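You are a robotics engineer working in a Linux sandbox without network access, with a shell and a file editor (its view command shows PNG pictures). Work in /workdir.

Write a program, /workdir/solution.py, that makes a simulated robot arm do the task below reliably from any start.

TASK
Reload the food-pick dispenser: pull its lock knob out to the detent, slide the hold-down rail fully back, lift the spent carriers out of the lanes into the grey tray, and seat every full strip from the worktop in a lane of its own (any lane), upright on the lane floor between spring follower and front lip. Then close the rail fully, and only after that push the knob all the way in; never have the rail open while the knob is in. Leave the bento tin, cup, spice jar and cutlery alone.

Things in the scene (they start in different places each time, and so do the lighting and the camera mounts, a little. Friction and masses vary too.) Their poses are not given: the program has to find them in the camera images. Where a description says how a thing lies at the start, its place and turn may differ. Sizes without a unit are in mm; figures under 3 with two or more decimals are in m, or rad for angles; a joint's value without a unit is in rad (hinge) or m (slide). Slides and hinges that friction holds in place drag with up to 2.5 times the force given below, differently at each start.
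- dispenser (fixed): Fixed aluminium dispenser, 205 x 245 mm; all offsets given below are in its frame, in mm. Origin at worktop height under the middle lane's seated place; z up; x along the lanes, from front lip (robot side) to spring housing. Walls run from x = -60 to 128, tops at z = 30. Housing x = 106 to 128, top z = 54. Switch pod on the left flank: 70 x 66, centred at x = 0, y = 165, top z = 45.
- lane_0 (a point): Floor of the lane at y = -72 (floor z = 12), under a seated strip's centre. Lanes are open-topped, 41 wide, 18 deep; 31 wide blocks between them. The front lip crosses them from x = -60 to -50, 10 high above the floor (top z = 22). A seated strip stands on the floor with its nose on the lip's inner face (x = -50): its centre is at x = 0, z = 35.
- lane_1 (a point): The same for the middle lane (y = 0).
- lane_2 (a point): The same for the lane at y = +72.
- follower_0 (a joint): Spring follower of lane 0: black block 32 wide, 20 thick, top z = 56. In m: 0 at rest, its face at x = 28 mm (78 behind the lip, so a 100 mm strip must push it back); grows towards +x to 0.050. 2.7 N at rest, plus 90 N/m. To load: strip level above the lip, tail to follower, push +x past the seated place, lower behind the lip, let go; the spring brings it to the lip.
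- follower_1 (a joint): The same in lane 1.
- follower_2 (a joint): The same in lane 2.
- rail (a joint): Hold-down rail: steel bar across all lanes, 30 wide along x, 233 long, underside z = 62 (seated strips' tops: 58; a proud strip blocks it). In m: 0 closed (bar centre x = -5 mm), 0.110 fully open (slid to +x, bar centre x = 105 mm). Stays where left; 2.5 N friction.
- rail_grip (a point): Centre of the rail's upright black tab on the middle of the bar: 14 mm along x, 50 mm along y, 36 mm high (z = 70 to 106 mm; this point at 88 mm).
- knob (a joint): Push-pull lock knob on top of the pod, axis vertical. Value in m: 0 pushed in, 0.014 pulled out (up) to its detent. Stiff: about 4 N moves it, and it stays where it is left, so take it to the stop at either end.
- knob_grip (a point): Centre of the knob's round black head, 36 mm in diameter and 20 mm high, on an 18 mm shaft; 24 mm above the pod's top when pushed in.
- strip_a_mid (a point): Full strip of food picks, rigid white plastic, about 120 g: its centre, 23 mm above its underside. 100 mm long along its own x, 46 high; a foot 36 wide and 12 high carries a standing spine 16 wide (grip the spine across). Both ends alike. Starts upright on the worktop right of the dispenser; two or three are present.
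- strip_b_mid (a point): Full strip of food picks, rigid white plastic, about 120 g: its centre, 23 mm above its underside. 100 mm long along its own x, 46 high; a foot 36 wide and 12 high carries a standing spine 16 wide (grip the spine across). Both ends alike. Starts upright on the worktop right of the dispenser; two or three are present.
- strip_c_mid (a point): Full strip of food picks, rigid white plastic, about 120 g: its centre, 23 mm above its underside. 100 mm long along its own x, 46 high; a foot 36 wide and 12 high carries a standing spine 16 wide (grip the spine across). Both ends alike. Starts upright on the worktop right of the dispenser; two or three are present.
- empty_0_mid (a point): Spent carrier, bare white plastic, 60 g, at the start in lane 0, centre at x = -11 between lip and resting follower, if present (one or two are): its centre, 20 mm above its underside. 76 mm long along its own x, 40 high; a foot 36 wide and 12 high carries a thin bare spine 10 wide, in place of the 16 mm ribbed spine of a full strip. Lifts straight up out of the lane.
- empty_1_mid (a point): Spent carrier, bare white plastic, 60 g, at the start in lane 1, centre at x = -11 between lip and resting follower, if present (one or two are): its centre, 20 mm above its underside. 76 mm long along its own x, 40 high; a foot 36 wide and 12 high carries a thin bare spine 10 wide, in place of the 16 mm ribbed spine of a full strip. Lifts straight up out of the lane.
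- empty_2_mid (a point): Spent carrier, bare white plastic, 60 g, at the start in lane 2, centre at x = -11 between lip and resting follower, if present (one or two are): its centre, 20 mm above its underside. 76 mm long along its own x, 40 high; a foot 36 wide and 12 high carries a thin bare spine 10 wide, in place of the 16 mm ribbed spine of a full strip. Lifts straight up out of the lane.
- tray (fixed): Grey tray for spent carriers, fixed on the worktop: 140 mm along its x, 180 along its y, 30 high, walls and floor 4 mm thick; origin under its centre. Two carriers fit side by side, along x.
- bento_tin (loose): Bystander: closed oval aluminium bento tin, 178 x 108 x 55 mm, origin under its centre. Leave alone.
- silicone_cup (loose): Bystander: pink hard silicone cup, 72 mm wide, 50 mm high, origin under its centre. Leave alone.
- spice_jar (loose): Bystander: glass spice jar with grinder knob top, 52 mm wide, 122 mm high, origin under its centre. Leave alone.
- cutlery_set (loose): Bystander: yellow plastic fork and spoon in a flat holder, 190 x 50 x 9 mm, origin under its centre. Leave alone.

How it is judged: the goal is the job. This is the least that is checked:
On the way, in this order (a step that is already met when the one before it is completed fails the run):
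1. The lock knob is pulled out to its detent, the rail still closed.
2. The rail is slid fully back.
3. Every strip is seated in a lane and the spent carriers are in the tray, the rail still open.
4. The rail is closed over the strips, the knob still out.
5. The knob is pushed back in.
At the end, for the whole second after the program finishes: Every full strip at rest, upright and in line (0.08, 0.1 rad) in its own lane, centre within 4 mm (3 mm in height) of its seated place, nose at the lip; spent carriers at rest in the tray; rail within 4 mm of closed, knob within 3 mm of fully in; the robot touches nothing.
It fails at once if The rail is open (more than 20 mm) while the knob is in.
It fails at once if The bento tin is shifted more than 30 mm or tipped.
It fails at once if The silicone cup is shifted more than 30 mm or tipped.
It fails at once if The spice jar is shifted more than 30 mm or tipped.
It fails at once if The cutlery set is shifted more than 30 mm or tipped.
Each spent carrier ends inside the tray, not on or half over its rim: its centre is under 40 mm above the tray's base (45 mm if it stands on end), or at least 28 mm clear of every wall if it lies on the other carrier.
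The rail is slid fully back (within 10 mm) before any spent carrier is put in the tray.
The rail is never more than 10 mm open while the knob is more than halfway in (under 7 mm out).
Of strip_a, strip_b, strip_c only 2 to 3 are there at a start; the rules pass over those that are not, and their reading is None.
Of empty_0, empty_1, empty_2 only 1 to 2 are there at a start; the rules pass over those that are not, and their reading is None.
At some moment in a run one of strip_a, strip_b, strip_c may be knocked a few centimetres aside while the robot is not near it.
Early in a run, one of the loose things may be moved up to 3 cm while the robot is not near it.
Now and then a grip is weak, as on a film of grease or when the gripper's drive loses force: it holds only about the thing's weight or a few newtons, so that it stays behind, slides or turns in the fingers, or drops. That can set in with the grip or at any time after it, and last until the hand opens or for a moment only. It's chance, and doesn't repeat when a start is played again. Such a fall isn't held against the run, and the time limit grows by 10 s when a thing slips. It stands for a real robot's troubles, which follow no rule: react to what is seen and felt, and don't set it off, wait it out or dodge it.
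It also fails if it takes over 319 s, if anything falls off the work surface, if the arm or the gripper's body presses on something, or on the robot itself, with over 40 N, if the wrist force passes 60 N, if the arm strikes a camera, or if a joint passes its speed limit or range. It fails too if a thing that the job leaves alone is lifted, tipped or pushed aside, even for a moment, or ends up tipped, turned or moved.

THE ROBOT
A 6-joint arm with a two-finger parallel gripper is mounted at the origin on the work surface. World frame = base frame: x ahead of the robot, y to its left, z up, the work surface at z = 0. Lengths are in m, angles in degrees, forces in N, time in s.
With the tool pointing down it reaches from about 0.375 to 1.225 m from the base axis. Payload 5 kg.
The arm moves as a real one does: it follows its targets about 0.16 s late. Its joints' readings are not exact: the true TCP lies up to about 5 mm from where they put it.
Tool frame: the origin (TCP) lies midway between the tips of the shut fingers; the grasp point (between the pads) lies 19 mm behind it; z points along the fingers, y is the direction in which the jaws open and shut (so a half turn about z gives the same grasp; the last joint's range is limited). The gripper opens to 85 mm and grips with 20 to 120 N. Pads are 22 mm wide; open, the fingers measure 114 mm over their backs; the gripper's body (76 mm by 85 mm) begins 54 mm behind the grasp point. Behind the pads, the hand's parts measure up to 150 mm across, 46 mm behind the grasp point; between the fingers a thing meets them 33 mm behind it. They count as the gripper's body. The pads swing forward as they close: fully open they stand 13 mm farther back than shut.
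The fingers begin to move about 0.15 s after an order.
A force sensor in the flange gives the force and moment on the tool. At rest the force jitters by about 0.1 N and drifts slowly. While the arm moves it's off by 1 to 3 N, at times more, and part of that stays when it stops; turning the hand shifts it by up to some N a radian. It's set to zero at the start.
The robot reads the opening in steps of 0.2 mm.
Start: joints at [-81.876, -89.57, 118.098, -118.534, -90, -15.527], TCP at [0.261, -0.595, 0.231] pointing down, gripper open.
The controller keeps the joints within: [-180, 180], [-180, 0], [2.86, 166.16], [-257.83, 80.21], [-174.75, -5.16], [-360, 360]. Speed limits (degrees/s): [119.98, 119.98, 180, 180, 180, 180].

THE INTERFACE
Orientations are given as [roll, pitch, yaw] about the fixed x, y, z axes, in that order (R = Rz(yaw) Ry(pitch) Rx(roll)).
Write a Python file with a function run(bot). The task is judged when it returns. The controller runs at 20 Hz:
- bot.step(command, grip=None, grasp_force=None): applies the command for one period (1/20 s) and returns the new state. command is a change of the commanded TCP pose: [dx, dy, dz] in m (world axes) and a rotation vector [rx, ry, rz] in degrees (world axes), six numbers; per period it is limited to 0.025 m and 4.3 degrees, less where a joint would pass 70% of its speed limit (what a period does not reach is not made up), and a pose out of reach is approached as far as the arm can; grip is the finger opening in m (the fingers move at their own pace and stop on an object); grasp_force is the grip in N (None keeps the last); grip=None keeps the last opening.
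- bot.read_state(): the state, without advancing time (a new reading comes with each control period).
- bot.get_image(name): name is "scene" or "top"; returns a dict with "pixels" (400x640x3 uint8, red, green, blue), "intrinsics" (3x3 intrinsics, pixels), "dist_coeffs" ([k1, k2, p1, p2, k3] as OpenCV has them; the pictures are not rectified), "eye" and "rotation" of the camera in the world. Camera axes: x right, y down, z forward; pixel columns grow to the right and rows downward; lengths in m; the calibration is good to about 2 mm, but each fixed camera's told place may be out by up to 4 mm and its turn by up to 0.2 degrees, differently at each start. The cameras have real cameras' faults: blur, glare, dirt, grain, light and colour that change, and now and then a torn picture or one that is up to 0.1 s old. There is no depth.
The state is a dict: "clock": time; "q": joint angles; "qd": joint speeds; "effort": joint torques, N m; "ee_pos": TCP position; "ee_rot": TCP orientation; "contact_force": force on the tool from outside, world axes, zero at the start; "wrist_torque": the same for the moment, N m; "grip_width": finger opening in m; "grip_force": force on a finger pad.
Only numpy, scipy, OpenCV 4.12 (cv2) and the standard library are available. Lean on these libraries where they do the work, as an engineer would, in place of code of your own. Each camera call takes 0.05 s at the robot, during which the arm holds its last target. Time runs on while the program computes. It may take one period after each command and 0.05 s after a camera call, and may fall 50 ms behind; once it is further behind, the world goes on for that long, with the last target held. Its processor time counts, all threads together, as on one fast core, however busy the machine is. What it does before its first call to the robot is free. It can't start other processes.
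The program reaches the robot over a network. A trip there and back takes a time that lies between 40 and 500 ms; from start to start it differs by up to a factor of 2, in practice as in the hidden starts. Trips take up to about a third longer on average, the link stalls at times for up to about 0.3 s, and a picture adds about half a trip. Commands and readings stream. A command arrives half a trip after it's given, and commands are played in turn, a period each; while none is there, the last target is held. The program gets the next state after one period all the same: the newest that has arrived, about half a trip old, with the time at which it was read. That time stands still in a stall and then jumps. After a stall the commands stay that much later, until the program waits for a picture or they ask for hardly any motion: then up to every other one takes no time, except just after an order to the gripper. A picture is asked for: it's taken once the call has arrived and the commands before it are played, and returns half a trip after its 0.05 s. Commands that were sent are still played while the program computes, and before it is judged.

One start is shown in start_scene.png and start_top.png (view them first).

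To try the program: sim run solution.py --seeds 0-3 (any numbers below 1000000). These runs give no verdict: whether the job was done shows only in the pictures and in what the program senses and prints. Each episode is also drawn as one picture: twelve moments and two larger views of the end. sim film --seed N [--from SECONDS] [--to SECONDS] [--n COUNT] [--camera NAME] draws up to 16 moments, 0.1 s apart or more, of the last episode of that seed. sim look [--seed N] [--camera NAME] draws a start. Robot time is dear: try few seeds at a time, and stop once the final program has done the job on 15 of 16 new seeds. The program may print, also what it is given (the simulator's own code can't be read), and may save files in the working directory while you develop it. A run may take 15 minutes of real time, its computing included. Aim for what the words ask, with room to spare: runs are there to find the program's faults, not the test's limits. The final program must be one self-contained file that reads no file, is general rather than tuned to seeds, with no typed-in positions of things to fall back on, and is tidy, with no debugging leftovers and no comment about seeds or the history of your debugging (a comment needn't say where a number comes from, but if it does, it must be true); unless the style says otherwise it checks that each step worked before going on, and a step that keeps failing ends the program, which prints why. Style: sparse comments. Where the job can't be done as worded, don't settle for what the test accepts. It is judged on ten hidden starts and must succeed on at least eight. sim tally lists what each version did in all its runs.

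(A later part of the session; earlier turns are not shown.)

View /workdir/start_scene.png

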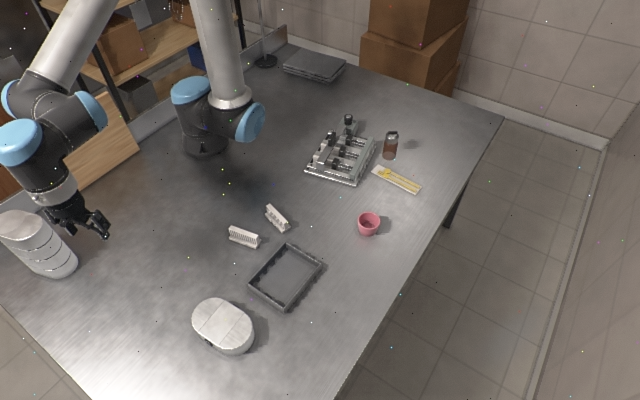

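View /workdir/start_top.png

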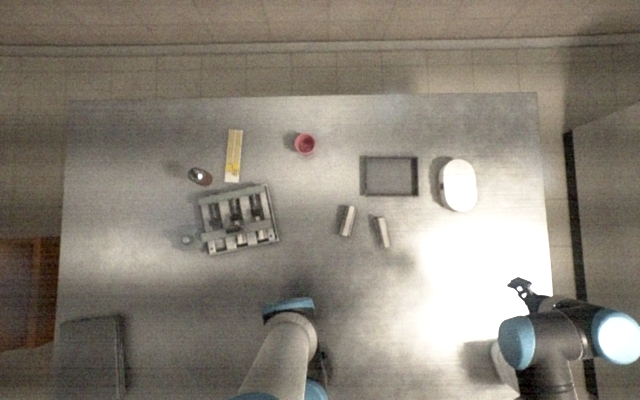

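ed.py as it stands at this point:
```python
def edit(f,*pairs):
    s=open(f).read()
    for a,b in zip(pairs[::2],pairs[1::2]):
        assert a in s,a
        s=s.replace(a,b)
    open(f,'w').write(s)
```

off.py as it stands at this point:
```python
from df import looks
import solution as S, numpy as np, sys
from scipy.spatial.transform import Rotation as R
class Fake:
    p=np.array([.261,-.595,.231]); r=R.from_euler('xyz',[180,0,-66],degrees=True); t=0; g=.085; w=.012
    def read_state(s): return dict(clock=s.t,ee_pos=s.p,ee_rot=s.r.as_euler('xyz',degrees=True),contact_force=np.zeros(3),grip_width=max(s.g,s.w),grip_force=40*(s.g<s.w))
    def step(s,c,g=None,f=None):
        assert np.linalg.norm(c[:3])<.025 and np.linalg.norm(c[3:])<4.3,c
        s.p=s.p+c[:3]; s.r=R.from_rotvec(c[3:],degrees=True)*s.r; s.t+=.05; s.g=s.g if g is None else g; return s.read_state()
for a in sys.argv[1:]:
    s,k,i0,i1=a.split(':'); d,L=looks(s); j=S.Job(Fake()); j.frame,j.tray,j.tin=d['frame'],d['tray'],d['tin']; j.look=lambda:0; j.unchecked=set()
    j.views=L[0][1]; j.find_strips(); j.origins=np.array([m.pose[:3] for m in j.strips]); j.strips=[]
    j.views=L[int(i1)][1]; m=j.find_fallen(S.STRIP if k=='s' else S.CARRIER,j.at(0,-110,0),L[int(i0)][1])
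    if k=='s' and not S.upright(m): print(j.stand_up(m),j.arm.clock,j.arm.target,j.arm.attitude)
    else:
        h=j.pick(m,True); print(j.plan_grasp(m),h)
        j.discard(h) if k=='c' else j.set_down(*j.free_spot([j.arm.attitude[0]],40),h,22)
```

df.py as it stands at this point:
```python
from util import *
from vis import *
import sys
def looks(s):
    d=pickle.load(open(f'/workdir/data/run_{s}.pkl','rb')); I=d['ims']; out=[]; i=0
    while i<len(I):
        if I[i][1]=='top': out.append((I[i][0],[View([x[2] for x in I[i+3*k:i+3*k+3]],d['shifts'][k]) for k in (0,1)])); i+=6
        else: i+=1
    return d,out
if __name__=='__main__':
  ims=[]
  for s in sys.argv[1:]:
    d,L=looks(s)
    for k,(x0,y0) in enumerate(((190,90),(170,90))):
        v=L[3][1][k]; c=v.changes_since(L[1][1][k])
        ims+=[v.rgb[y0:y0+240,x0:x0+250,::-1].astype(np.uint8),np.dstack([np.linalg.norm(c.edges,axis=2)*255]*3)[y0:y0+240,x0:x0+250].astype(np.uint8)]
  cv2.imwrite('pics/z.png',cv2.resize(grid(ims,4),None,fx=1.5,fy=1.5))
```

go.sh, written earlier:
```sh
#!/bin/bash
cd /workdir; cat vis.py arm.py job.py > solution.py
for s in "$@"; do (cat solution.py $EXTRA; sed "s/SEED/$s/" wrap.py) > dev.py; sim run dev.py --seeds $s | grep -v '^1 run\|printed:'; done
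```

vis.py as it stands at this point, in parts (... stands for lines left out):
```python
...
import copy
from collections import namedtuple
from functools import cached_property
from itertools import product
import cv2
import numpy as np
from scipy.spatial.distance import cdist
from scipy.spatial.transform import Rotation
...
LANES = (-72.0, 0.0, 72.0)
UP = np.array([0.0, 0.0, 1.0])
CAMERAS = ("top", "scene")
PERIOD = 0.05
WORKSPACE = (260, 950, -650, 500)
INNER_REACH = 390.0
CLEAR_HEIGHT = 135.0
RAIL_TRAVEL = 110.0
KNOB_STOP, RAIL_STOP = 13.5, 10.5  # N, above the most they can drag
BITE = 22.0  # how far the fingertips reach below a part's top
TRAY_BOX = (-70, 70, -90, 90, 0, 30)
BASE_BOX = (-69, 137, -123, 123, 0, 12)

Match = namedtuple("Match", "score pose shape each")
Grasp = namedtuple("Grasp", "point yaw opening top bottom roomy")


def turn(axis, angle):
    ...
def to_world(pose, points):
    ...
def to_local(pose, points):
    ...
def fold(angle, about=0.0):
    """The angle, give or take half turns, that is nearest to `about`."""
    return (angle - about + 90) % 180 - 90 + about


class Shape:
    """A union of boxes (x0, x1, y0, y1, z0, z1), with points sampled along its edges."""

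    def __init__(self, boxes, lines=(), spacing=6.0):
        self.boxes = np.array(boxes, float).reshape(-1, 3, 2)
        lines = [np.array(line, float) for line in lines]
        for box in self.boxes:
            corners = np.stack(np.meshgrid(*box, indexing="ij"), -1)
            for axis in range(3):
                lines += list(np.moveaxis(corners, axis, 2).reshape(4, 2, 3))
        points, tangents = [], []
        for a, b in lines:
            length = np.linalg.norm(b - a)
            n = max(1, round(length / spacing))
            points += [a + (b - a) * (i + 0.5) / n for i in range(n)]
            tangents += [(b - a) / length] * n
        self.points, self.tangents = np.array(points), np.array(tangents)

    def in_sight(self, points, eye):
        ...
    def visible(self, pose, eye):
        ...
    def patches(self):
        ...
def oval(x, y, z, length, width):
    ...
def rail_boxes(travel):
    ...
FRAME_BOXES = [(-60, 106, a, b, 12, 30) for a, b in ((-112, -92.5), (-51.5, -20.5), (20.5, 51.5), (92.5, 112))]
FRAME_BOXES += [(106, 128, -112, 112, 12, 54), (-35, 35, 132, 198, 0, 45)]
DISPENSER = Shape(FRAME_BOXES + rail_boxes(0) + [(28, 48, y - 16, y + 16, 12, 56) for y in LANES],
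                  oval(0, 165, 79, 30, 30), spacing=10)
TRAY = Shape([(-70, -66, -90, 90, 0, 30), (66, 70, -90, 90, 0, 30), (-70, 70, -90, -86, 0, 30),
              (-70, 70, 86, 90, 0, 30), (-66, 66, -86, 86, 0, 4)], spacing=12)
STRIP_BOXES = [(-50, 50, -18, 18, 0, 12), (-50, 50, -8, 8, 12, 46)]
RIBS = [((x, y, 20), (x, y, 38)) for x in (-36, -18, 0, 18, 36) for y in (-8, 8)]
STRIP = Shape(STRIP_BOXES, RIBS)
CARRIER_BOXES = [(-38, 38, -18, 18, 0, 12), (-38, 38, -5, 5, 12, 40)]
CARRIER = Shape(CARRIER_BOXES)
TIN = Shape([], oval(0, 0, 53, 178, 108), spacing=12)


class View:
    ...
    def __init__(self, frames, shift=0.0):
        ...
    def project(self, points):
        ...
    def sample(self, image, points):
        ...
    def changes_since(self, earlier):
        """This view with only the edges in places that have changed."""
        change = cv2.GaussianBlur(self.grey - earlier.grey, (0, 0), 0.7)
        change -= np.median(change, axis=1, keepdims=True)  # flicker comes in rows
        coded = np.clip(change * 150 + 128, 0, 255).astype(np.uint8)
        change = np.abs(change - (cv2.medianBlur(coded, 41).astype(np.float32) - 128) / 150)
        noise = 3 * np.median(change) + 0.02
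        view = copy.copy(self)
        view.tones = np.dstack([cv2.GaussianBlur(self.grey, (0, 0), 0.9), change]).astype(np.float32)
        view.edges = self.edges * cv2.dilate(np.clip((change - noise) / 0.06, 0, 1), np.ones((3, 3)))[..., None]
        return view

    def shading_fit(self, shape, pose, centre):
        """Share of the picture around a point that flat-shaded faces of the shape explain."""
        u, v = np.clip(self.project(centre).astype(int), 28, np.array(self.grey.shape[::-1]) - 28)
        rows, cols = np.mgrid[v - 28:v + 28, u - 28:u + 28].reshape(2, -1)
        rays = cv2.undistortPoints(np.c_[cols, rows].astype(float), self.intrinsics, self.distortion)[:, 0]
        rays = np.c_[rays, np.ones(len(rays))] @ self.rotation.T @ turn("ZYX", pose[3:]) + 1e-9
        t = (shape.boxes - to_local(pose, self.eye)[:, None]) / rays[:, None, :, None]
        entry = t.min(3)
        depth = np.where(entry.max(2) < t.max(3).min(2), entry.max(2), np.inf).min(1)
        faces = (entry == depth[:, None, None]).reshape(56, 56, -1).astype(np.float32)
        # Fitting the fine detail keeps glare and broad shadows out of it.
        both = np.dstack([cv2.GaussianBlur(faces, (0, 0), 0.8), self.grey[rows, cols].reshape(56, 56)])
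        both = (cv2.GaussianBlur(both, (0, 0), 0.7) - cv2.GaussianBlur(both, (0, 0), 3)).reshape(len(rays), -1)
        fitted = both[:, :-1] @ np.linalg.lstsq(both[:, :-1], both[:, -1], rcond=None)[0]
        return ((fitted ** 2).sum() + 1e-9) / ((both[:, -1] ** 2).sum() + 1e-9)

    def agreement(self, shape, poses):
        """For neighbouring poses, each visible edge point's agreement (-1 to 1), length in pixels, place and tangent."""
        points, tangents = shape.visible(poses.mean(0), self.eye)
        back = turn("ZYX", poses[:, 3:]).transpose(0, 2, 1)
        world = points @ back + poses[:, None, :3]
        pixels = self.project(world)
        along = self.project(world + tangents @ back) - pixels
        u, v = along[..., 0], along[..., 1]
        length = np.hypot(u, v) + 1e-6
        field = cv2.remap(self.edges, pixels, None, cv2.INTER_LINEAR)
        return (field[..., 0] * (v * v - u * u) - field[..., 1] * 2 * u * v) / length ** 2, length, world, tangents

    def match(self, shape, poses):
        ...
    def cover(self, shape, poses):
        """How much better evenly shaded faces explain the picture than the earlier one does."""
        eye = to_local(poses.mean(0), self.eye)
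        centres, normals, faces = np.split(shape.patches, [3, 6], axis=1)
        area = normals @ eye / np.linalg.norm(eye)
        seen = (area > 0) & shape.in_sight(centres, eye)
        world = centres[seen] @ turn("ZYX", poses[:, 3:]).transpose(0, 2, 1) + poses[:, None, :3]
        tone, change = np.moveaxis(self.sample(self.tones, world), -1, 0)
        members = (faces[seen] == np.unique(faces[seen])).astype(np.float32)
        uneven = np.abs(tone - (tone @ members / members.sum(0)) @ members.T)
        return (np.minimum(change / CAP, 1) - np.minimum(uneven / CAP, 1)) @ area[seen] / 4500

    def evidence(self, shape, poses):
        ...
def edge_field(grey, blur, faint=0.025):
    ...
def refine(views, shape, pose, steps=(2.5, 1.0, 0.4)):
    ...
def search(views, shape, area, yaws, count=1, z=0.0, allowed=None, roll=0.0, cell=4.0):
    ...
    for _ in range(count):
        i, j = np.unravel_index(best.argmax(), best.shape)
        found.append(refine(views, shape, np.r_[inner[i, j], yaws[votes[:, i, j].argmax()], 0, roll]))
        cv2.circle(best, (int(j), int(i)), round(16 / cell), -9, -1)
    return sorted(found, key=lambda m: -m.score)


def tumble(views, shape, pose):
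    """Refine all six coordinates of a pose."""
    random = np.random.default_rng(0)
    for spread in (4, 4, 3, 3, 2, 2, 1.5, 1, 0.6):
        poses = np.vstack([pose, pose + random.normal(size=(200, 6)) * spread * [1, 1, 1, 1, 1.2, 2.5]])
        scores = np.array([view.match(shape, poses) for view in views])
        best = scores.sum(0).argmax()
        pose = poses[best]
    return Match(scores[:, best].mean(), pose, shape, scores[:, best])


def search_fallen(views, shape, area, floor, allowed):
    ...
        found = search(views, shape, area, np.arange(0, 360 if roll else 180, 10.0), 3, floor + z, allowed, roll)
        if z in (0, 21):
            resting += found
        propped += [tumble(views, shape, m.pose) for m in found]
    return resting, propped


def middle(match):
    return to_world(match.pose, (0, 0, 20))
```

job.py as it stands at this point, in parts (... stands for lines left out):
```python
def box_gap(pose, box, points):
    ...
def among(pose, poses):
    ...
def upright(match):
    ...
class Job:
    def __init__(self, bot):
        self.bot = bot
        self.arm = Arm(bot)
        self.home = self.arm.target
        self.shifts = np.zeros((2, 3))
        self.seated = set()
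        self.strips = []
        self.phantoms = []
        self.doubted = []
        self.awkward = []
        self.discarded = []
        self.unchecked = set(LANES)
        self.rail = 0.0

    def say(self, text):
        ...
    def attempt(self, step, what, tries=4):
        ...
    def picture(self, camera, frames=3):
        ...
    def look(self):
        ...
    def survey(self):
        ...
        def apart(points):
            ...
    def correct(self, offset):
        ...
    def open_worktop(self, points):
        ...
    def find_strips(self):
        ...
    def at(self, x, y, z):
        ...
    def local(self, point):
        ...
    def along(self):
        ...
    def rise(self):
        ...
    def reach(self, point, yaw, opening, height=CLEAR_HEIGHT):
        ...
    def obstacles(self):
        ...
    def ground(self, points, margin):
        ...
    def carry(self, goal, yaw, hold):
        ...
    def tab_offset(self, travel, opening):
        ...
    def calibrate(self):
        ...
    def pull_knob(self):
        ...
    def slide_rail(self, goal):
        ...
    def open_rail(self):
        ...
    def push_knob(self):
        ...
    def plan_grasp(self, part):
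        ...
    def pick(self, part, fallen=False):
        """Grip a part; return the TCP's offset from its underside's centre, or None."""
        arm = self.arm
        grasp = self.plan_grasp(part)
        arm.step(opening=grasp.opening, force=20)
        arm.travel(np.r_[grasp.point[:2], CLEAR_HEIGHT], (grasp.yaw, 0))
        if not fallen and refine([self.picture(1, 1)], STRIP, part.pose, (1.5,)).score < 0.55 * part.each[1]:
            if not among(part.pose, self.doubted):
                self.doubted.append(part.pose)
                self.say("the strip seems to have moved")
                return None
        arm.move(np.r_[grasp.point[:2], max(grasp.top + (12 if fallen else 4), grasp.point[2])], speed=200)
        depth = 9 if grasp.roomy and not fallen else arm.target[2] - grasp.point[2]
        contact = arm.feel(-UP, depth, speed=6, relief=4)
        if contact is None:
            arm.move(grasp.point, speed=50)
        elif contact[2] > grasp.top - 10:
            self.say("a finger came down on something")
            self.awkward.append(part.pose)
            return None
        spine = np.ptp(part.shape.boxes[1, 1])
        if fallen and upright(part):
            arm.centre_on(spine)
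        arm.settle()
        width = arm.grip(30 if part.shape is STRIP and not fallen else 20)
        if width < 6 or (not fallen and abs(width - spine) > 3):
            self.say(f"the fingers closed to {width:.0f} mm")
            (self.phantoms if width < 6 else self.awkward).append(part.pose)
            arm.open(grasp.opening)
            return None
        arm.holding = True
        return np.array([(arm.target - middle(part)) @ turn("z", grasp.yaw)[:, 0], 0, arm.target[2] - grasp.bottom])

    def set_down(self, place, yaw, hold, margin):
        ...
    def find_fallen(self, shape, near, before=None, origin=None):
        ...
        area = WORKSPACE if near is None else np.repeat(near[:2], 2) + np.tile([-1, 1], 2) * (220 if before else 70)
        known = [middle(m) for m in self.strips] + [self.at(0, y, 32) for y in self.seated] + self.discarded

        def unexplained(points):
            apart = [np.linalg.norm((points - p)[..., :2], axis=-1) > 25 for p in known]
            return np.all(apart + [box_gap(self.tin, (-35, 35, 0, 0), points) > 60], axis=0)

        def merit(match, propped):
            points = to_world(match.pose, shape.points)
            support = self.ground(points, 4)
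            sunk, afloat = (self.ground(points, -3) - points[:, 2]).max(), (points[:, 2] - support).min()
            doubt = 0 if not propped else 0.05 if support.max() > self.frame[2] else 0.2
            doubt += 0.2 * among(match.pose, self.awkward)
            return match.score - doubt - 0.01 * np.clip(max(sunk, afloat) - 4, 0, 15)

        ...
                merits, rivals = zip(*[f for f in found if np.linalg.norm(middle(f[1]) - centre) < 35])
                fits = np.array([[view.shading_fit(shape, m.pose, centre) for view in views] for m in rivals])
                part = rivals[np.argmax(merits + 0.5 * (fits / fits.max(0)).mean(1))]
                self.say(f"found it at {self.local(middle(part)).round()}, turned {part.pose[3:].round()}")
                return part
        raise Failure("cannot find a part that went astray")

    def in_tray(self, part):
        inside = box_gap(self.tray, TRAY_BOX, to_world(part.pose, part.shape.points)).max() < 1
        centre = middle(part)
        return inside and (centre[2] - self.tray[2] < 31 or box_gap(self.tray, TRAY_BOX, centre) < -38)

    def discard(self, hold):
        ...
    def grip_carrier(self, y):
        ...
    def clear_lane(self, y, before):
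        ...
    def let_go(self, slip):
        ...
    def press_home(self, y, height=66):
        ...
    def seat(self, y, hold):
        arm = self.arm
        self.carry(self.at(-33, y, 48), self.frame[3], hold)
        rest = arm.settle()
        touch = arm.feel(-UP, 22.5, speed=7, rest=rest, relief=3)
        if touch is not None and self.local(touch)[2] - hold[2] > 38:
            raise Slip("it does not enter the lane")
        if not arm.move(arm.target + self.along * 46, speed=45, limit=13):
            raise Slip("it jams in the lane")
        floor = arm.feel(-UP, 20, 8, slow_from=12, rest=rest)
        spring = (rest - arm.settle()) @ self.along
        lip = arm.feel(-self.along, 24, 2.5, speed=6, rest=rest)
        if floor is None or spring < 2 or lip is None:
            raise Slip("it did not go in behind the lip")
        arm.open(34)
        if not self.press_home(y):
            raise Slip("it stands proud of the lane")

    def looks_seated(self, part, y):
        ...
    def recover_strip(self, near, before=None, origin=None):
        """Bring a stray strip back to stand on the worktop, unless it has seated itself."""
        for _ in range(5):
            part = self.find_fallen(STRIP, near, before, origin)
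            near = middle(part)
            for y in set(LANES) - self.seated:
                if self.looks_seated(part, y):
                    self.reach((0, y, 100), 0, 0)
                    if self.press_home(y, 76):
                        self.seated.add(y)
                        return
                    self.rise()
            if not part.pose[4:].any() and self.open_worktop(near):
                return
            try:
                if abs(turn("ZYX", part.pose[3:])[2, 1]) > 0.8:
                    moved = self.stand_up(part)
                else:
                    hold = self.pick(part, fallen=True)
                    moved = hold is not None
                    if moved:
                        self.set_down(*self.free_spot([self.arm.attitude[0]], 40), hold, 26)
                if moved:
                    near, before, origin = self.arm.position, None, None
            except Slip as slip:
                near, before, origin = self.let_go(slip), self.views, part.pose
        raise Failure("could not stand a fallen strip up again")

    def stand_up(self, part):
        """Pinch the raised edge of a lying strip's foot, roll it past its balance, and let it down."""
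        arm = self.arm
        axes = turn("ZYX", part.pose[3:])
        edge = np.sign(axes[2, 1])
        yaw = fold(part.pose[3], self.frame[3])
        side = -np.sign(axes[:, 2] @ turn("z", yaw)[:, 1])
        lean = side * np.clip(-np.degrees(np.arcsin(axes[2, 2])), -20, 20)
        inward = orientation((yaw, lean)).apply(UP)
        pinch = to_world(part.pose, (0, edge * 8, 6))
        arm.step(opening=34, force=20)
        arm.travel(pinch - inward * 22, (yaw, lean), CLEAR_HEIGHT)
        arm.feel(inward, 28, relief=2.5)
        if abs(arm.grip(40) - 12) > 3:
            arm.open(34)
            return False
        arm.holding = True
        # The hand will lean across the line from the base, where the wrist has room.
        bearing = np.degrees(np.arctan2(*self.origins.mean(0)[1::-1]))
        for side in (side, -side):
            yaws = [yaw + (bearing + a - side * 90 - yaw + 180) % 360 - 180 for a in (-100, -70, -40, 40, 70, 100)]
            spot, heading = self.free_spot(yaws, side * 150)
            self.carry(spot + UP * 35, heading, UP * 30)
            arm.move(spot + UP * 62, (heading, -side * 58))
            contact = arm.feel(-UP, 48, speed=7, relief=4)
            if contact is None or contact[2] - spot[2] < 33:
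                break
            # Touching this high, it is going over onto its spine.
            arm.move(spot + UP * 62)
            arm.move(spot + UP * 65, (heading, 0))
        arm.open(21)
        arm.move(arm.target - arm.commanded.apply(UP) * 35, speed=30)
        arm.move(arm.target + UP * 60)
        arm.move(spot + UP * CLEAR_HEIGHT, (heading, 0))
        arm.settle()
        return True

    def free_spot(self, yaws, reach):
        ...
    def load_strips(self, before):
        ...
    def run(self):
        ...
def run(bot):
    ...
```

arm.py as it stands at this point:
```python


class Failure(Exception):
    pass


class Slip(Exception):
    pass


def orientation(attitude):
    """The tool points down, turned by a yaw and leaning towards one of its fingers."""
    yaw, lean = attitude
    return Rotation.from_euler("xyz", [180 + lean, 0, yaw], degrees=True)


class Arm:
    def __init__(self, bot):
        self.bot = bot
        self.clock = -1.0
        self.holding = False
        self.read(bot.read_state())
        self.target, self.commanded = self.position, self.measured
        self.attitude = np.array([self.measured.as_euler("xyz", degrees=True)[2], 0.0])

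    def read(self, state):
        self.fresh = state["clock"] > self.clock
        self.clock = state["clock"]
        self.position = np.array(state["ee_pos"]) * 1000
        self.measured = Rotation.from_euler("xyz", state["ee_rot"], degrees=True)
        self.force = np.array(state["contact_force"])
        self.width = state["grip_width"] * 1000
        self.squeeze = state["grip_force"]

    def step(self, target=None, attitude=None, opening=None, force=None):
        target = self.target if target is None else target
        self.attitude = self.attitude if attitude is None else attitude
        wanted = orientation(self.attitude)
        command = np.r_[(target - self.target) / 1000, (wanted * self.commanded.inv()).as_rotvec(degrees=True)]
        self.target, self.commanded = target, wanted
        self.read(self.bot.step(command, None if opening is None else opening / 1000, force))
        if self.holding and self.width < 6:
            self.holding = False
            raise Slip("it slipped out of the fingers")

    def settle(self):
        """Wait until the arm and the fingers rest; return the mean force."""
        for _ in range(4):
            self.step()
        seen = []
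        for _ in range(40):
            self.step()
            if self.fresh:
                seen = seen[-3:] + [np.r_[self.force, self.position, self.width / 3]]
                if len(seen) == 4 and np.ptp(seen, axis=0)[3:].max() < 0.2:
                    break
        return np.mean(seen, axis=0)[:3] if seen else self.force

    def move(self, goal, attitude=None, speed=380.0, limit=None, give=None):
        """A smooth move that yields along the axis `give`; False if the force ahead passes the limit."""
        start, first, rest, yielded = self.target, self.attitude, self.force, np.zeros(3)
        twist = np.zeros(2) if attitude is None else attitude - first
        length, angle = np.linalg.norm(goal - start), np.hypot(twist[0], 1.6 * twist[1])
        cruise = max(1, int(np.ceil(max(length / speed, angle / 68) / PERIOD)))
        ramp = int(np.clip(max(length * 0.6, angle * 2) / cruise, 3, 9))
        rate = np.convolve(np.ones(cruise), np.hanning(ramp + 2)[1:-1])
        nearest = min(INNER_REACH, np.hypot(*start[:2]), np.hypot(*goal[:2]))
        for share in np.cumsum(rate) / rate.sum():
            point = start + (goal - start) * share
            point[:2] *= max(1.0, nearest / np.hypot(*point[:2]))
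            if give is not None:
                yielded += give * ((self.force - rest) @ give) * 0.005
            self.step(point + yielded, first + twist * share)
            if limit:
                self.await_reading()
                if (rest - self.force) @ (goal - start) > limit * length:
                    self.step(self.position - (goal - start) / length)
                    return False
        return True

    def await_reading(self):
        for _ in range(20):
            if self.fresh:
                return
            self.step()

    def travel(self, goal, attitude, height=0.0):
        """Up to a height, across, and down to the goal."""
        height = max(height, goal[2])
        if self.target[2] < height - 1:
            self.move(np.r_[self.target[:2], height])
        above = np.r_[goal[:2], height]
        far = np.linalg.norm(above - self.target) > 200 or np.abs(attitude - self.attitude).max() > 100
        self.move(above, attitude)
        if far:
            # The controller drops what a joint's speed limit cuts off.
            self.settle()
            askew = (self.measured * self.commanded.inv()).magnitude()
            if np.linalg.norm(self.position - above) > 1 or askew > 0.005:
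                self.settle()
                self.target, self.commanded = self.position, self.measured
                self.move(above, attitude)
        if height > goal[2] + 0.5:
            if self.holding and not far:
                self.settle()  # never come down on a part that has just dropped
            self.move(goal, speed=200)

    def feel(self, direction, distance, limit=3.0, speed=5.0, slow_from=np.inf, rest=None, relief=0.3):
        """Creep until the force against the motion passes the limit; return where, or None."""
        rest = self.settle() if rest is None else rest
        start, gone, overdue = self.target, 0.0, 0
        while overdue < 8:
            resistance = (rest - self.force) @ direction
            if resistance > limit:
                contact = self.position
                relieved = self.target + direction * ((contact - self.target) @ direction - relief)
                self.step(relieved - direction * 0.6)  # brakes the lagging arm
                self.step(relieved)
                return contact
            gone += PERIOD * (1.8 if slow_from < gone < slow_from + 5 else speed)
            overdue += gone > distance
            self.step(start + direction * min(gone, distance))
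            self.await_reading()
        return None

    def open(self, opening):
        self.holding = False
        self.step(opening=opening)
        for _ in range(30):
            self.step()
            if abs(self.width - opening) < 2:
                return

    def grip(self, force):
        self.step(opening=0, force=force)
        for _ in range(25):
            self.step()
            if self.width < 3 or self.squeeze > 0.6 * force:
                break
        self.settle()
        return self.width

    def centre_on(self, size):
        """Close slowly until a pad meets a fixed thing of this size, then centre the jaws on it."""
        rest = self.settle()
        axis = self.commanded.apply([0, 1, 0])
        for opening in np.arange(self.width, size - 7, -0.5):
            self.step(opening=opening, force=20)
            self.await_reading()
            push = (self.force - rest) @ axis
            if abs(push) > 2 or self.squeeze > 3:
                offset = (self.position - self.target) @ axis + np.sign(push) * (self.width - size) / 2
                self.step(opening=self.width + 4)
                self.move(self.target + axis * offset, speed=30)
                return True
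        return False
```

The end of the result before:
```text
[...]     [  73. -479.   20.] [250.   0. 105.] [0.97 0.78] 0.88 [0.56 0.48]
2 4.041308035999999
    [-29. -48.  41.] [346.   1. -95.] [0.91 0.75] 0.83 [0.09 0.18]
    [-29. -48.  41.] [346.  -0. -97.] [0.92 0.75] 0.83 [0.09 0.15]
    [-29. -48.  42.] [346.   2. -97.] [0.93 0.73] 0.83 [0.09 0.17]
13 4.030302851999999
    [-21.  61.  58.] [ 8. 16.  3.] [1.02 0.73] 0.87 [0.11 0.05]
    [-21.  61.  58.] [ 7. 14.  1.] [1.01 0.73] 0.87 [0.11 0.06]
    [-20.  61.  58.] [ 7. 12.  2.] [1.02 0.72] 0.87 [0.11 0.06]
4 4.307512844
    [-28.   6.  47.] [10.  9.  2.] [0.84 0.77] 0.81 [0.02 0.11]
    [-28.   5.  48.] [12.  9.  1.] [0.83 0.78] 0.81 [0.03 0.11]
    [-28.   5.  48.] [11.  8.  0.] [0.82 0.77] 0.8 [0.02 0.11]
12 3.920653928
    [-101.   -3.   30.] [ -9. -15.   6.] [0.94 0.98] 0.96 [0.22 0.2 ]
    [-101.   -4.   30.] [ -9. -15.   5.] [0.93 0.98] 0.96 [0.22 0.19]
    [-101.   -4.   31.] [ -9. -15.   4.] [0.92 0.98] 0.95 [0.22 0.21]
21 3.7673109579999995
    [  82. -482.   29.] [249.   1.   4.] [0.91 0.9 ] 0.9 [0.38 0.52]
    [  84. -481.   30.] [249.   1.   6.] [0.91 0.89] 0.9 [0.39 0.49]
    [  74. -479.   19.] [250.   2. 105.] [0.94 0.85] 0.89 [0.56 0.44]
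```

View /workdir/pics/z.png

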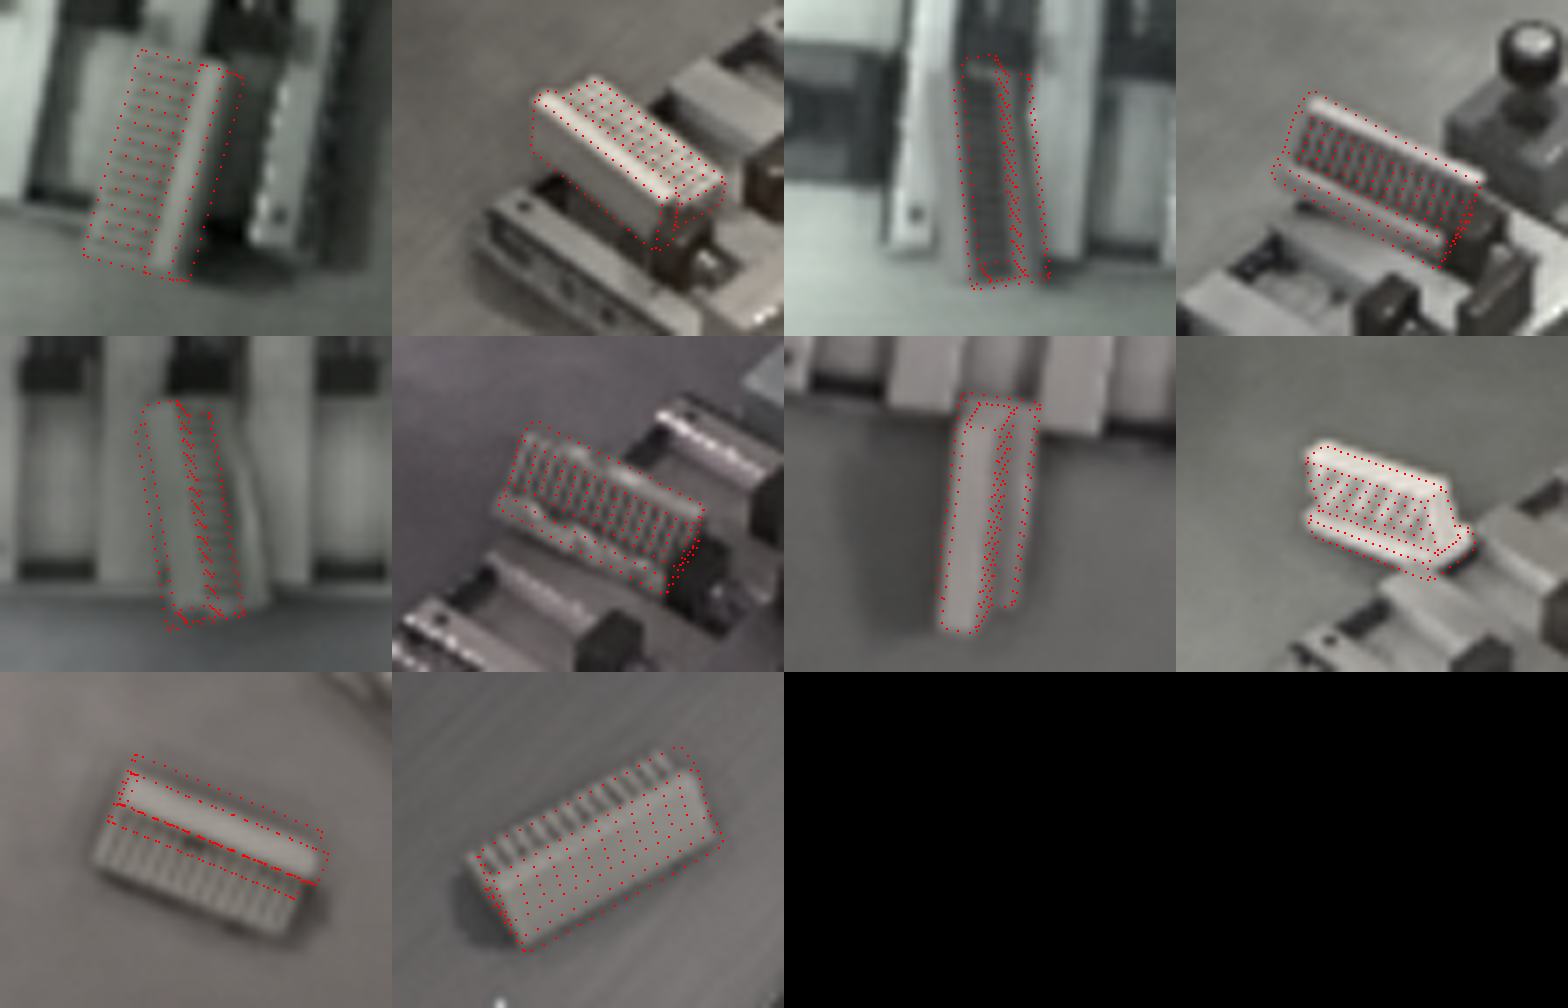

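```bash
cd /workdir; python3 - <<'E'
from ed import edit
edit('vis.py','''        world = centres[seen] @ turn("ZYX", poses[:, 3:]).transpose(0, 2, 1) + poses[:, None, :3]
''','''        back = turn("ZYX", poses[:, 3:]).transpose(0, 2, 1)
        world = centres[seen] @ back + poses[:, None, :3]
''','''        return (np.minimum(change / CAP, 1) - np.minimum(uneven / CAP, 1)) @ area[seen] / 4500
''','''        gain = np.minimum(change / 0.2, 1) - np.minimum(uneven / 0.2, 1)
        if shape.ribbed:
            ripple = np.ptp([self.sample(self.grey, world + back[:, :1] * x) for x in (-3, 0, 3)], axis=0)
            ribs = (normals[seen, 1] != 0) & (centres[seen, 2] > 12)
            gain += np.minimum(ripple / 0.1, 1) * np.where(ribs, 1, -1)
        return gain @ area[seen] / 4500
''',"spacing=6.0):\n","spacing=6.0, ribbed=False):\n        self.ribbed = ribbed\n","Shape(STRIP_BOXES, RIBS)","Shape(STRIP_BOXES, RIBS, ribbed=True)")
E
sed -i 's/^RB=.*/RB=STRIP/' t7.py; OMP_NUM_THREADS=1 python3 t7.py .2 1; sed 's/v.evidence(/v.match(/; s/z.png/z2.png/' t7.py > t8.py; OMP_NUM_THREADS=1 python3 t8.py .2 1
```

View /workdir/pics/z2.png

```text
2 7.198549417000001
    [-29. -49.  43.] [347.   4. -92.] [1.25 0.8 ] 1.03 [0.1  0.19]
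    [-29. -48.  42.] [347.   3. -92.] [1.26 0.77] 1.02 [0.1  0.19]
    [-29. -48.  42.] [345.  -0. -93.] [1.26 0.75] 1.01 [0.1  0.18]
13 7.045271422999999
    [-25.  71.  45.] [  5.   7. -14.] [1.02 1.16] 1.09 [0.09 0.11]
    [-27.  72.  45.] [  7.  11. -11.] [0.94 1.2 ] 1.07 [0.09 0.11]
    [-27.  71.  44.] [  8.  13. -13.] [0.91 1.17] 1.04 [0.1  0.11]
4 7.086150820999997
    [-26.  -3.  55.] [  7.   1. 111.] [0.95 0.98] 0.96 [0.03 0.09]
    [-27.  -3.  55.] [  9.   4. 111.] [0.93 0.99] 0.96 [0.03 0.1 ]
    [-26.  -3.  55.] [  8.   0. 110.] [0.94 0.98] 0.96 [0.03 0.09]
12 7.277912942
    [-100.   -3.   31.] [ -8. -16.   4.] [0.79 1.17] 0.98 [0.22 0.21]
    [-101.   -4.   33.] [ -9. -18.   5.] [0.81 1.15] 0.98 [0.22 0.23]
    [-101.   -3.   32.] [-10. -17.   6.] [0.79 1.17] 0.98 [0.22 0.22]
21 7.230913225999998
    [  73. -480.   19.] [250.   1. 104.] [1.33 0.94] 1.14 [0.55 0.47]
    [  72. -479.   17.] [249.   1. 102.] [1.35 0.92] 1.14 [0.56 0.48]
    [  73. -480.   19.] [249.   1. 103.] [1.34 0.93] 1.13 [0.55 0.47]
2 7.14002543
    [-28. -50.  43.] [345.   0. -95.] [1.26 0.7 ] 0.98 [0.1  0.17]
    [-29. -48.  42.] [345.  -0. -93.] [1.25 0.69] 0.97 [0.1  0.18]
    [-29. -48.  42.] [345.  -1. -93.] [1.26 0.67] 0.96 [0.1  0.19]
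13 7.434795085999999
    [-27.  73.  44.] [  7.  10. -12.] [0.91 1.07] 0.99 [0.09 0.11]
    [-25.  66.  51.] [ 6.  5. 83.] [0.98 0.96] 0.97 [0.08 0.09]
    [-25.  66.  50.] [ 5.  5. 82.] [0.96 0.95] 0.96 [0.08 0.1 ]
4 7.179375058999998
    [-25.  -3.  56.] [  8.   4. 109.] [0.96 1.01] 0.98 [0.03 0.09]
    [-25.   2.  54.] [  8.   5. 127.] [0.87 1.09] 0.98 [0.03 0.1 ]
    [-27.   5.  54.] [ 11.   8. 135.] [0.77 1.13] 0.95 [0.02 0.06]
12 7.517475807
    [-114.   22.   17.] [ -4. -13. 143.] [0.87 1.13] 1.0 [0.18 0.14]
    [-101.   -3.   31.] [ -9. -17.   5.] [0.83 1.16] 0.99 [0.22 0.22]
    [-100.   -4.   32.] [ -9. -16.   5.] [0.81 1.17] 0.99 [0.22 0.21]
21 7.488660328000002
    [  73. -480.   19.] [250.   1. 105.] [1.41 0.99] 1.2 [0.55 0.48]
    [  73. -480.   19.] [250.   0. 103.] [1.42 0.97] 1.2 [0.56 0.48]
    [  73. -479.   20.] [250.   0. 104.] [1.41 0.98] 1.19 [0.55 0.48]
```

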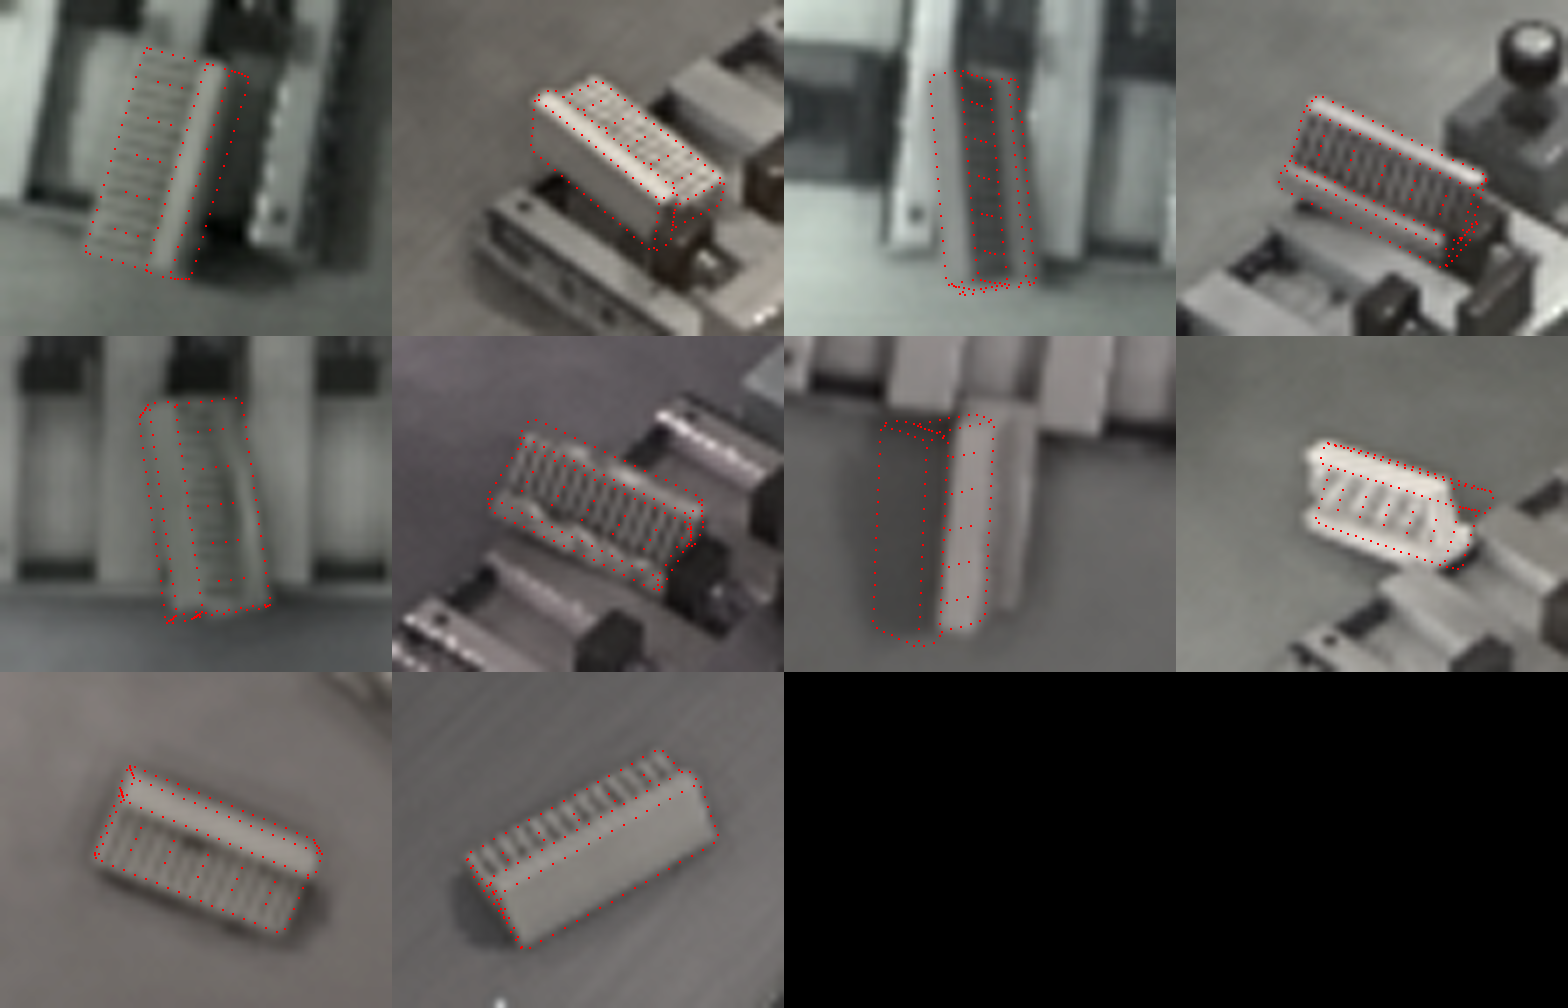

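```bash
cd /workdir; python3 - <<'E'
from ed import edit
def between(f,a,b):
    s=open(f).read(); i=s.index(a); return s[i:s.index(b,i)]
V='vis.py';J='job.py'
edit(V,between(V,'    def shading_fit','    def agreement'),'',
'in places that have changed."""','where it differs from an earlier one, or from its surroundings."""',
"self.grey - earlier.grey,","self.grey - (earlier.grey if earlier else 0),",
between(V,'def tumble','def middle'),'''def likelihood(views, shape, poses):
    return np.mean([view.evidence(shape, poses) + view.cover(shape, poses) for view in views], axis=0)


def tumble(views, shape, pose, random):
    """Refine all six coordinates of a pose."""
    for spread in (5, 4, 4, 3, 3, 2, 2, 1):
        poses = np.vstack([pose, pose + random.normal(size=(100, 6)) * spread * [1, 1, 1, 1, 1.2, 2.5]])
        poses[:, :3] -= (turn("ZYX", poses[:, 3:]) - turn("ZYX", pose[3:])) @ MIDDLE
        pose = poses[likelihood(views, shape, poses).argmax()]
    return refine(views, shape, pose, (0.1,))


def search_fallen(views, shape, area, floor, allowed):
    """Candidates for a dropped part: those resting on the floor, and those on top of something."""
    (_, foot_y, foot_z), (_, spine_y, spine_z) = shape.boxes[:, :, 1]
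    side = 90 + np.degrees(np.arctan2(foot_y - spine_y, spine_z - foot_z))
    return [[m for roll, z in ways
             for m in search(views, shape, area, np.arange(0, 360 if roll else 180, 10.0), 4, floor + z, allowed, roll)]
            for ways in (((0, 0), (side, 21)), ((0, 12), (0, 27), (100, 40)))]


''',"to_world(match.pose, (0, 0, 20))","to_world(match.pose, MIDDLE)","TRAY_BOX =","MIDDLE = UP * 20  # of a strip or a carrier\nTRAY_BOX =")
edit(J,between(J,'        def merit(','    def in_tray'),'''        def merit(match):
            points = to_world(match.pose, shape.points)
            sunk = (self.ground(points, -3) - points[:, 2]).max()
            afloat = (points[:, 2] - self.ground(points, 3)).min()
            doubt = 0.02 * np.clip(max(sunk, afloat) - 4, 0, 15) + 0.08 * (match.pose[4] != 0)
            doubt += 0.06 * (not upright(match)) + 0.3 * among(match.pose, self.awkward)
            return likelihood(views, shape, match.pose[None])[0] - doubt

        def credible(match):
            return match.score > 0.2 and unexplained(middle(match)) and not among(match.pose, self.phantoms)

        for _ in range(2):
            self.look()
            views = [now.changes_since(then) for now, then in zip(self.views, before or (None, None))]
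            if origin is not None and not among(origin, self.phantoms + self.awkward):
                then, now, new = (refine(v, shape, origin, (1.5, 0.5)) for v in (before, self.views, views))
                if now.score > 0.8 * then.score and new.score < 0.5 * now.score:
                    return now
            resting, raised = search_fallen(views, shape, area, self.frame[2], unexplained)
            part = max(filter(credible, resting + raised), key=merit, default=None)
            if part is None:
                continue
            if self.ground(middle(part), 55) > self.frame[2]:
                rivals = [part]
                for roll in range(-120, 121, 10):
                    angles = (part.pose[3], 0, roll)
                    place = middle(part) + self.random.normal(size=3) * 6 - turn("ZYX", angles) @ MIDDLE
                    rivals.append(tumble(views, shape, np.r_[place, angles], self.random))
            else:
                rivals = [m for m in resting if np.linalg.norm(middle(m) - middle(part)) < 50]
            part = max(filter(credible, rivals), key=merit, default=part)
            self.say(f"found it at {self.local(middle(part)).round()}, turned {part.pose[3:].round()}")
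            return part
        raise Failure("cannot find a part that went astray")

''',
"self.rail = 0.0\n","self.rail = 0.0\n        self.random = np.random.default_rng(0)\n",
between(J,"        spine = np.ptp","            self.say(f\"the fingers"),'''        if fallen or not grasp.roomy:
            arm.close_in()
        else:
            arm.settle()
        width = arm.grip(30 if part.shape is STRIP else 20)
        if width < 8 or (not fallen and abs(width - 16) > 3):
''',
"if width < 6 else self.awkward","if width < 2 else self.awkward",
"        if abs(arm.grip(40) - 12) > 3:\n","        arm.close_in()\n        if abs(arm.grip(40) - 12) > 3:\n            self.awkward.append(part.pose)\n",
"self.let_go(slip), self.views, part.pose","self.let_go(slip), before or self.views, None",
"        spring = (rest - arm.settle())","        spring = (rest - arm.settle())")
edit('arm.py',"    def centre_on(",'''    def close_in(self):
        """Close slowly on a thing whose place is unsure, yielding to whatever the fingers meet."""
        rest, opening = self.settle(), self.width
        for _ in range(160):
            load = self.force - rest
            if np.linalg.norm(load) < 5:
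                if opening < self.width - 10 or opening < 1:
                    return
                opening -= 0.7
            give = np.clip((load - np.clip(load, -1.5, 1.5)) * 0.01, -0.4, 0.4)
            self.step(self.target + give, opening=opening, force=20)
            self.await_reading()

    def centre_on(''')
E
./go.sh; cat > off2.py <<'E'
import sys; A=sys.argv[1:]; sys.argv=sys.argv[:1]
from off import *
import time
for s,k,t,ref,lane in (('k2','s',98,None,0),('k13','s',127,None,0),('k4','s',89,None,0),('k12','s',141,None,0),('k21','s',19,None,0),('k21','s',19,-1,0),('k21','s',49,-1,0),('k21','s',69,-1,0),('k0','s',120,None,0),('1','s',90,None,0),('k0','c',65,1,0),('k12','c',65,1,-72),('k13','c',67,1,-72),('11','c',76,1,0)):
    d,L=looks(s); i=np.argmin([abs(l[0]-t) for l in L]); j=S.Job(Fake()); j.frame,j.tray,j.tin=d['frame'],d['tray'],d['tin']; j.look=lambda:0; j.unchecked=set(); j.views=L[i][1]
    t0=time.process_time(); print(s,end=' ')
    m=j.find_fallen(S.STRIP if k=='s' else S.CARRIER,j.at(70,-460,0) if s=='k21' else j.at(30,-150,0),None if ref==-1 else L[ref or i-1][1],None if k=='s' else np.r_[j.at(-11,lane,12),j.frame[3:]]); print('      %.1f s'%(time.process_time()-t0),m.each)
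E
OMP_NUM_THREADS=1 python3 off2.py
```

```text
k2   0.0 s  found it at [-29. -49.  44.], turned [166.  -3.  92.]
      3.3 s [0.39752255 0.32432299]
k13   0.0 s  found it at [-26.  70.  46.], turned [  7.  12. -17.]
      3.3 s [0.40783577 0.34781251]
k4   0.0 s  found it at [-26.   1.  53.], turned [ 11.  10. 119.]
      3.4 s [0.29225796 0.35788864]
k12   0.0 s  found it at [-102.   -3.   31.], turned [ -8. -17.   4.]
      3.7 s [0.53429513 0.37997568]
k21   0.0 s  found it at [  72. -478.   15.], turned [250.   0. 106.]
      0.7 s [0.52750694 0.53497236]
k21   0.0 s  found it at [  72. -479.   15.], turned [250.   0. 106.]
      0.6 s [0.52672705 0.57230876]
k21   0.0 s  found it at [  62. -469.   15.], turned [321.   0. 106.]
      0.6 s [0.3718735  0.22555233]
k21   0.0 s  found it at [  66. -441.   15.], turned [323.   0. 106.]
      0.6 s [0.36363725 0.20758078]
k0   0.0 s  found it at [-149.   -9.   15.], turned [352.   0. 106.]
      0.7 s [0.31759325 0.24532996]
1   0.0 s  found it at [-146. -235.   20.], turned [146.   0.   0.]
      0.7 s [0.5055217 0.4805645]
k0   0.0 s  found it at [  -5. -214.   13.], turned [328.   0. 115.]
      0.5 s [0.5660894  0.48988724]
k12   0.0 s  found it at [ 149. -236.   13.], turned [179.   0. 115.]
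      0.5 s [0.47042076 0.55772568]
k13       0.0 s [0.45942896 0.20207393]
11       0.0 s [0.60554713 0.29098475]
```

```bash
cd /workdir; python3 - <<'E'
from ed import edit
edit('job.py',"match.pose[None])[0] - doubt","match.pose[None])[0] + match.score - doubt","new.score < 0.5 * now.score","new.score < 0.2 * now.score","0.06 * (not","0.1 * (not")
E
./go.sh; sed -i 's/^            part = max(filter(credible, rivals).*/&; print([(round(m.pose[5]),round(float(merit(m)),2),round(float(m.score),2)) for u in (0,1) for m in sorted([r for r in rivals if upright(r)==u],key=merit)[-1:]],end="")/' solution.py;  OMP_NUM_THREADS=1 python3 off2.py | grep -v '^      '; ./go.sh
```

```text
k2 [(94, 1.2, 0.39), (-35, 0.77, 0.33)]  0.0 s  found it at [-29. -47.  41.], turned [165.   0.  94.]
k13 [(85, 1.18, 0.34), (-17, 1.4, 0.38)]  0.0 s  found it at [-26.  70.  46.], turned [  7.  12. -17.]
k4 [(119, 1.1, 0.33), (-21, 1.18, 0.4)]  0.0 s  found it at [-24.  -5.  50.], turned [  7.   7. -21.]
k12 [(137, 0.87, 0.19), (2, 1.36, 0.46)]  0.0 s  found it at [-101.   -4.   31.], turned [ -8. -16.   2.]
k21 [(106, 1.53, 0.53), (0, 1.12, 0.45)]  0.0 s  found it at [  72. -478.   15.], turned [250.   0. 106.]
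k21 [(106, 1.5, 0.55), (0, 0.98, 0.42)]  0.0 s  found it at [  72. -479.   15.], turned [250.   0. 106.]
k21 [(106, 1.04, 0.3), (0, 1.11, 0.55)]  0.0 s  found it at [  68. -462.   20.], turned [142.   0.   0.]
k21 [(106, 1.03, 0.29), (0, 1.12, 0.57)]  0.0 s  found it at [  71. -434.   20.], turned [143.   0.   0.]
k0 [(106, 1.03, 0.28), (0, 0.98, 0.38)]  0.0 s  found it at [-149.   -9.   15.], turned [352.   0. 106.]
1 [(0, 0.74, 0.49)]  0.0 s  found it at [-146. -235.   20.], turned [146.   0.   0.]
k0 [(115, 1.11, 0.53), (0, 0.97, 0.43)]  0.0 s  found it at [  -5. -214.   13.], turned [328.   0. 115.]
k12 [(115, 1.23, 0.51), (0, 1.22, 0.54)]  0.0 s  found it at [ 149. -236.   13.], turned [179.   0. 115.]
k13       0.0 s [0.45942896 0.20207393]
11 [(-142, 0.55, 0.41), (-6, 0.39, 0.25)]  0.0 s  found it at [-10. -66.  31.], turned [ 350.   -1. -142.]
```

```bash
cd /workdir; cat > t9.py <<'E'
from df import *
for s,i in (('k13',2),('11',2),('k0',2),('k12',2),('22',2),('18',2),('7',2),('k2',2),('k4',2)):
    d,L=looks(s); B,N=L[1][1],L[i][1]; V=[n.changes_since(o) for n,o in zip(N,B)]
    o=[]
    for y in LANES:
        p=np.r_[to_world(d['frame'],(-11,y,12)),d['frame'][3:]]
        P=to_world(p,[[(x,w,z) for x in range(-36,37,4) for w,z in ((0,40),(-5,30),(-5,20),(-12,12),(12,12))]])
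        o.append(' '.join('%.2f'%refine(v,CARRIER,p,(1.5,.5)).score for v in (B,N,V))+' ch '+' '.join('%.3f'%v.sample(v.tones,P)[...,1].mean() for v in V))
    print(s,*o,sep=' | ')
E
python3 t9.py
```

```text
k13 | 0.33 0.33 0.00 ch 0.006 0.004 | 0.42 0.39 0.37 ch 0.338 0.304 | 0.39 0.38 0.01 ch 0.008 0.020
11 | 0.43 0.28 0.24 ch 0.142 0.219 | 0.45 0.45 0.15 ch 0.031 0.023 | 0.30 0.29 -0.00 ch 0.007 0.006
k0 | 0.30 0.31 0.00 ch 0.002 0.014 | 0.38 0.29 0.28 ch 0.316 0.307 | 0.33 0.33 0.00 ch 0.004 0.017
k12 | 0.48 0.32 0.31 ch 0.136 0.387 | 0.48 0.48 0.01 ch 0.002 0.011 | 0.37 0.38 0.00 ch 0.005 0.003
22 | 0.49 0.35 0.32 ch 0.211 0.206 | 0.49 0.33 0.33 ch 0.264 0.217 | 0.33 0.33 0.01 ch 0.007 0.006
18 | 0.43 0.30 0.26 ch 0.153 0.186 | 0.27 0.28 0.00 ch 0.007 0.008 | 0.52 0.31 0.28 ch 0.261 0.478
7 | 0.31 0.31 0.00 ch 0.002 0.005 | 0.51 0.30 0.31 ch 0.214 0.285 | 0.32 0.31 0.01 ch 0.002 0.009
k2 | 0.36 0.36 0.01 ch 0.005 0.007 | 0.42 0.39 0.39 ch 0.611 0.281 | 0.34 0.34 0.00 ch 0.008 0.005
k4 | 0.29 0.30 0.00 ch 0.002 0.008 | 0.32 0.33 0.00 ch 0.005 0.008 | 0.48 0.35 0.32 ch 0.157 0.199
```

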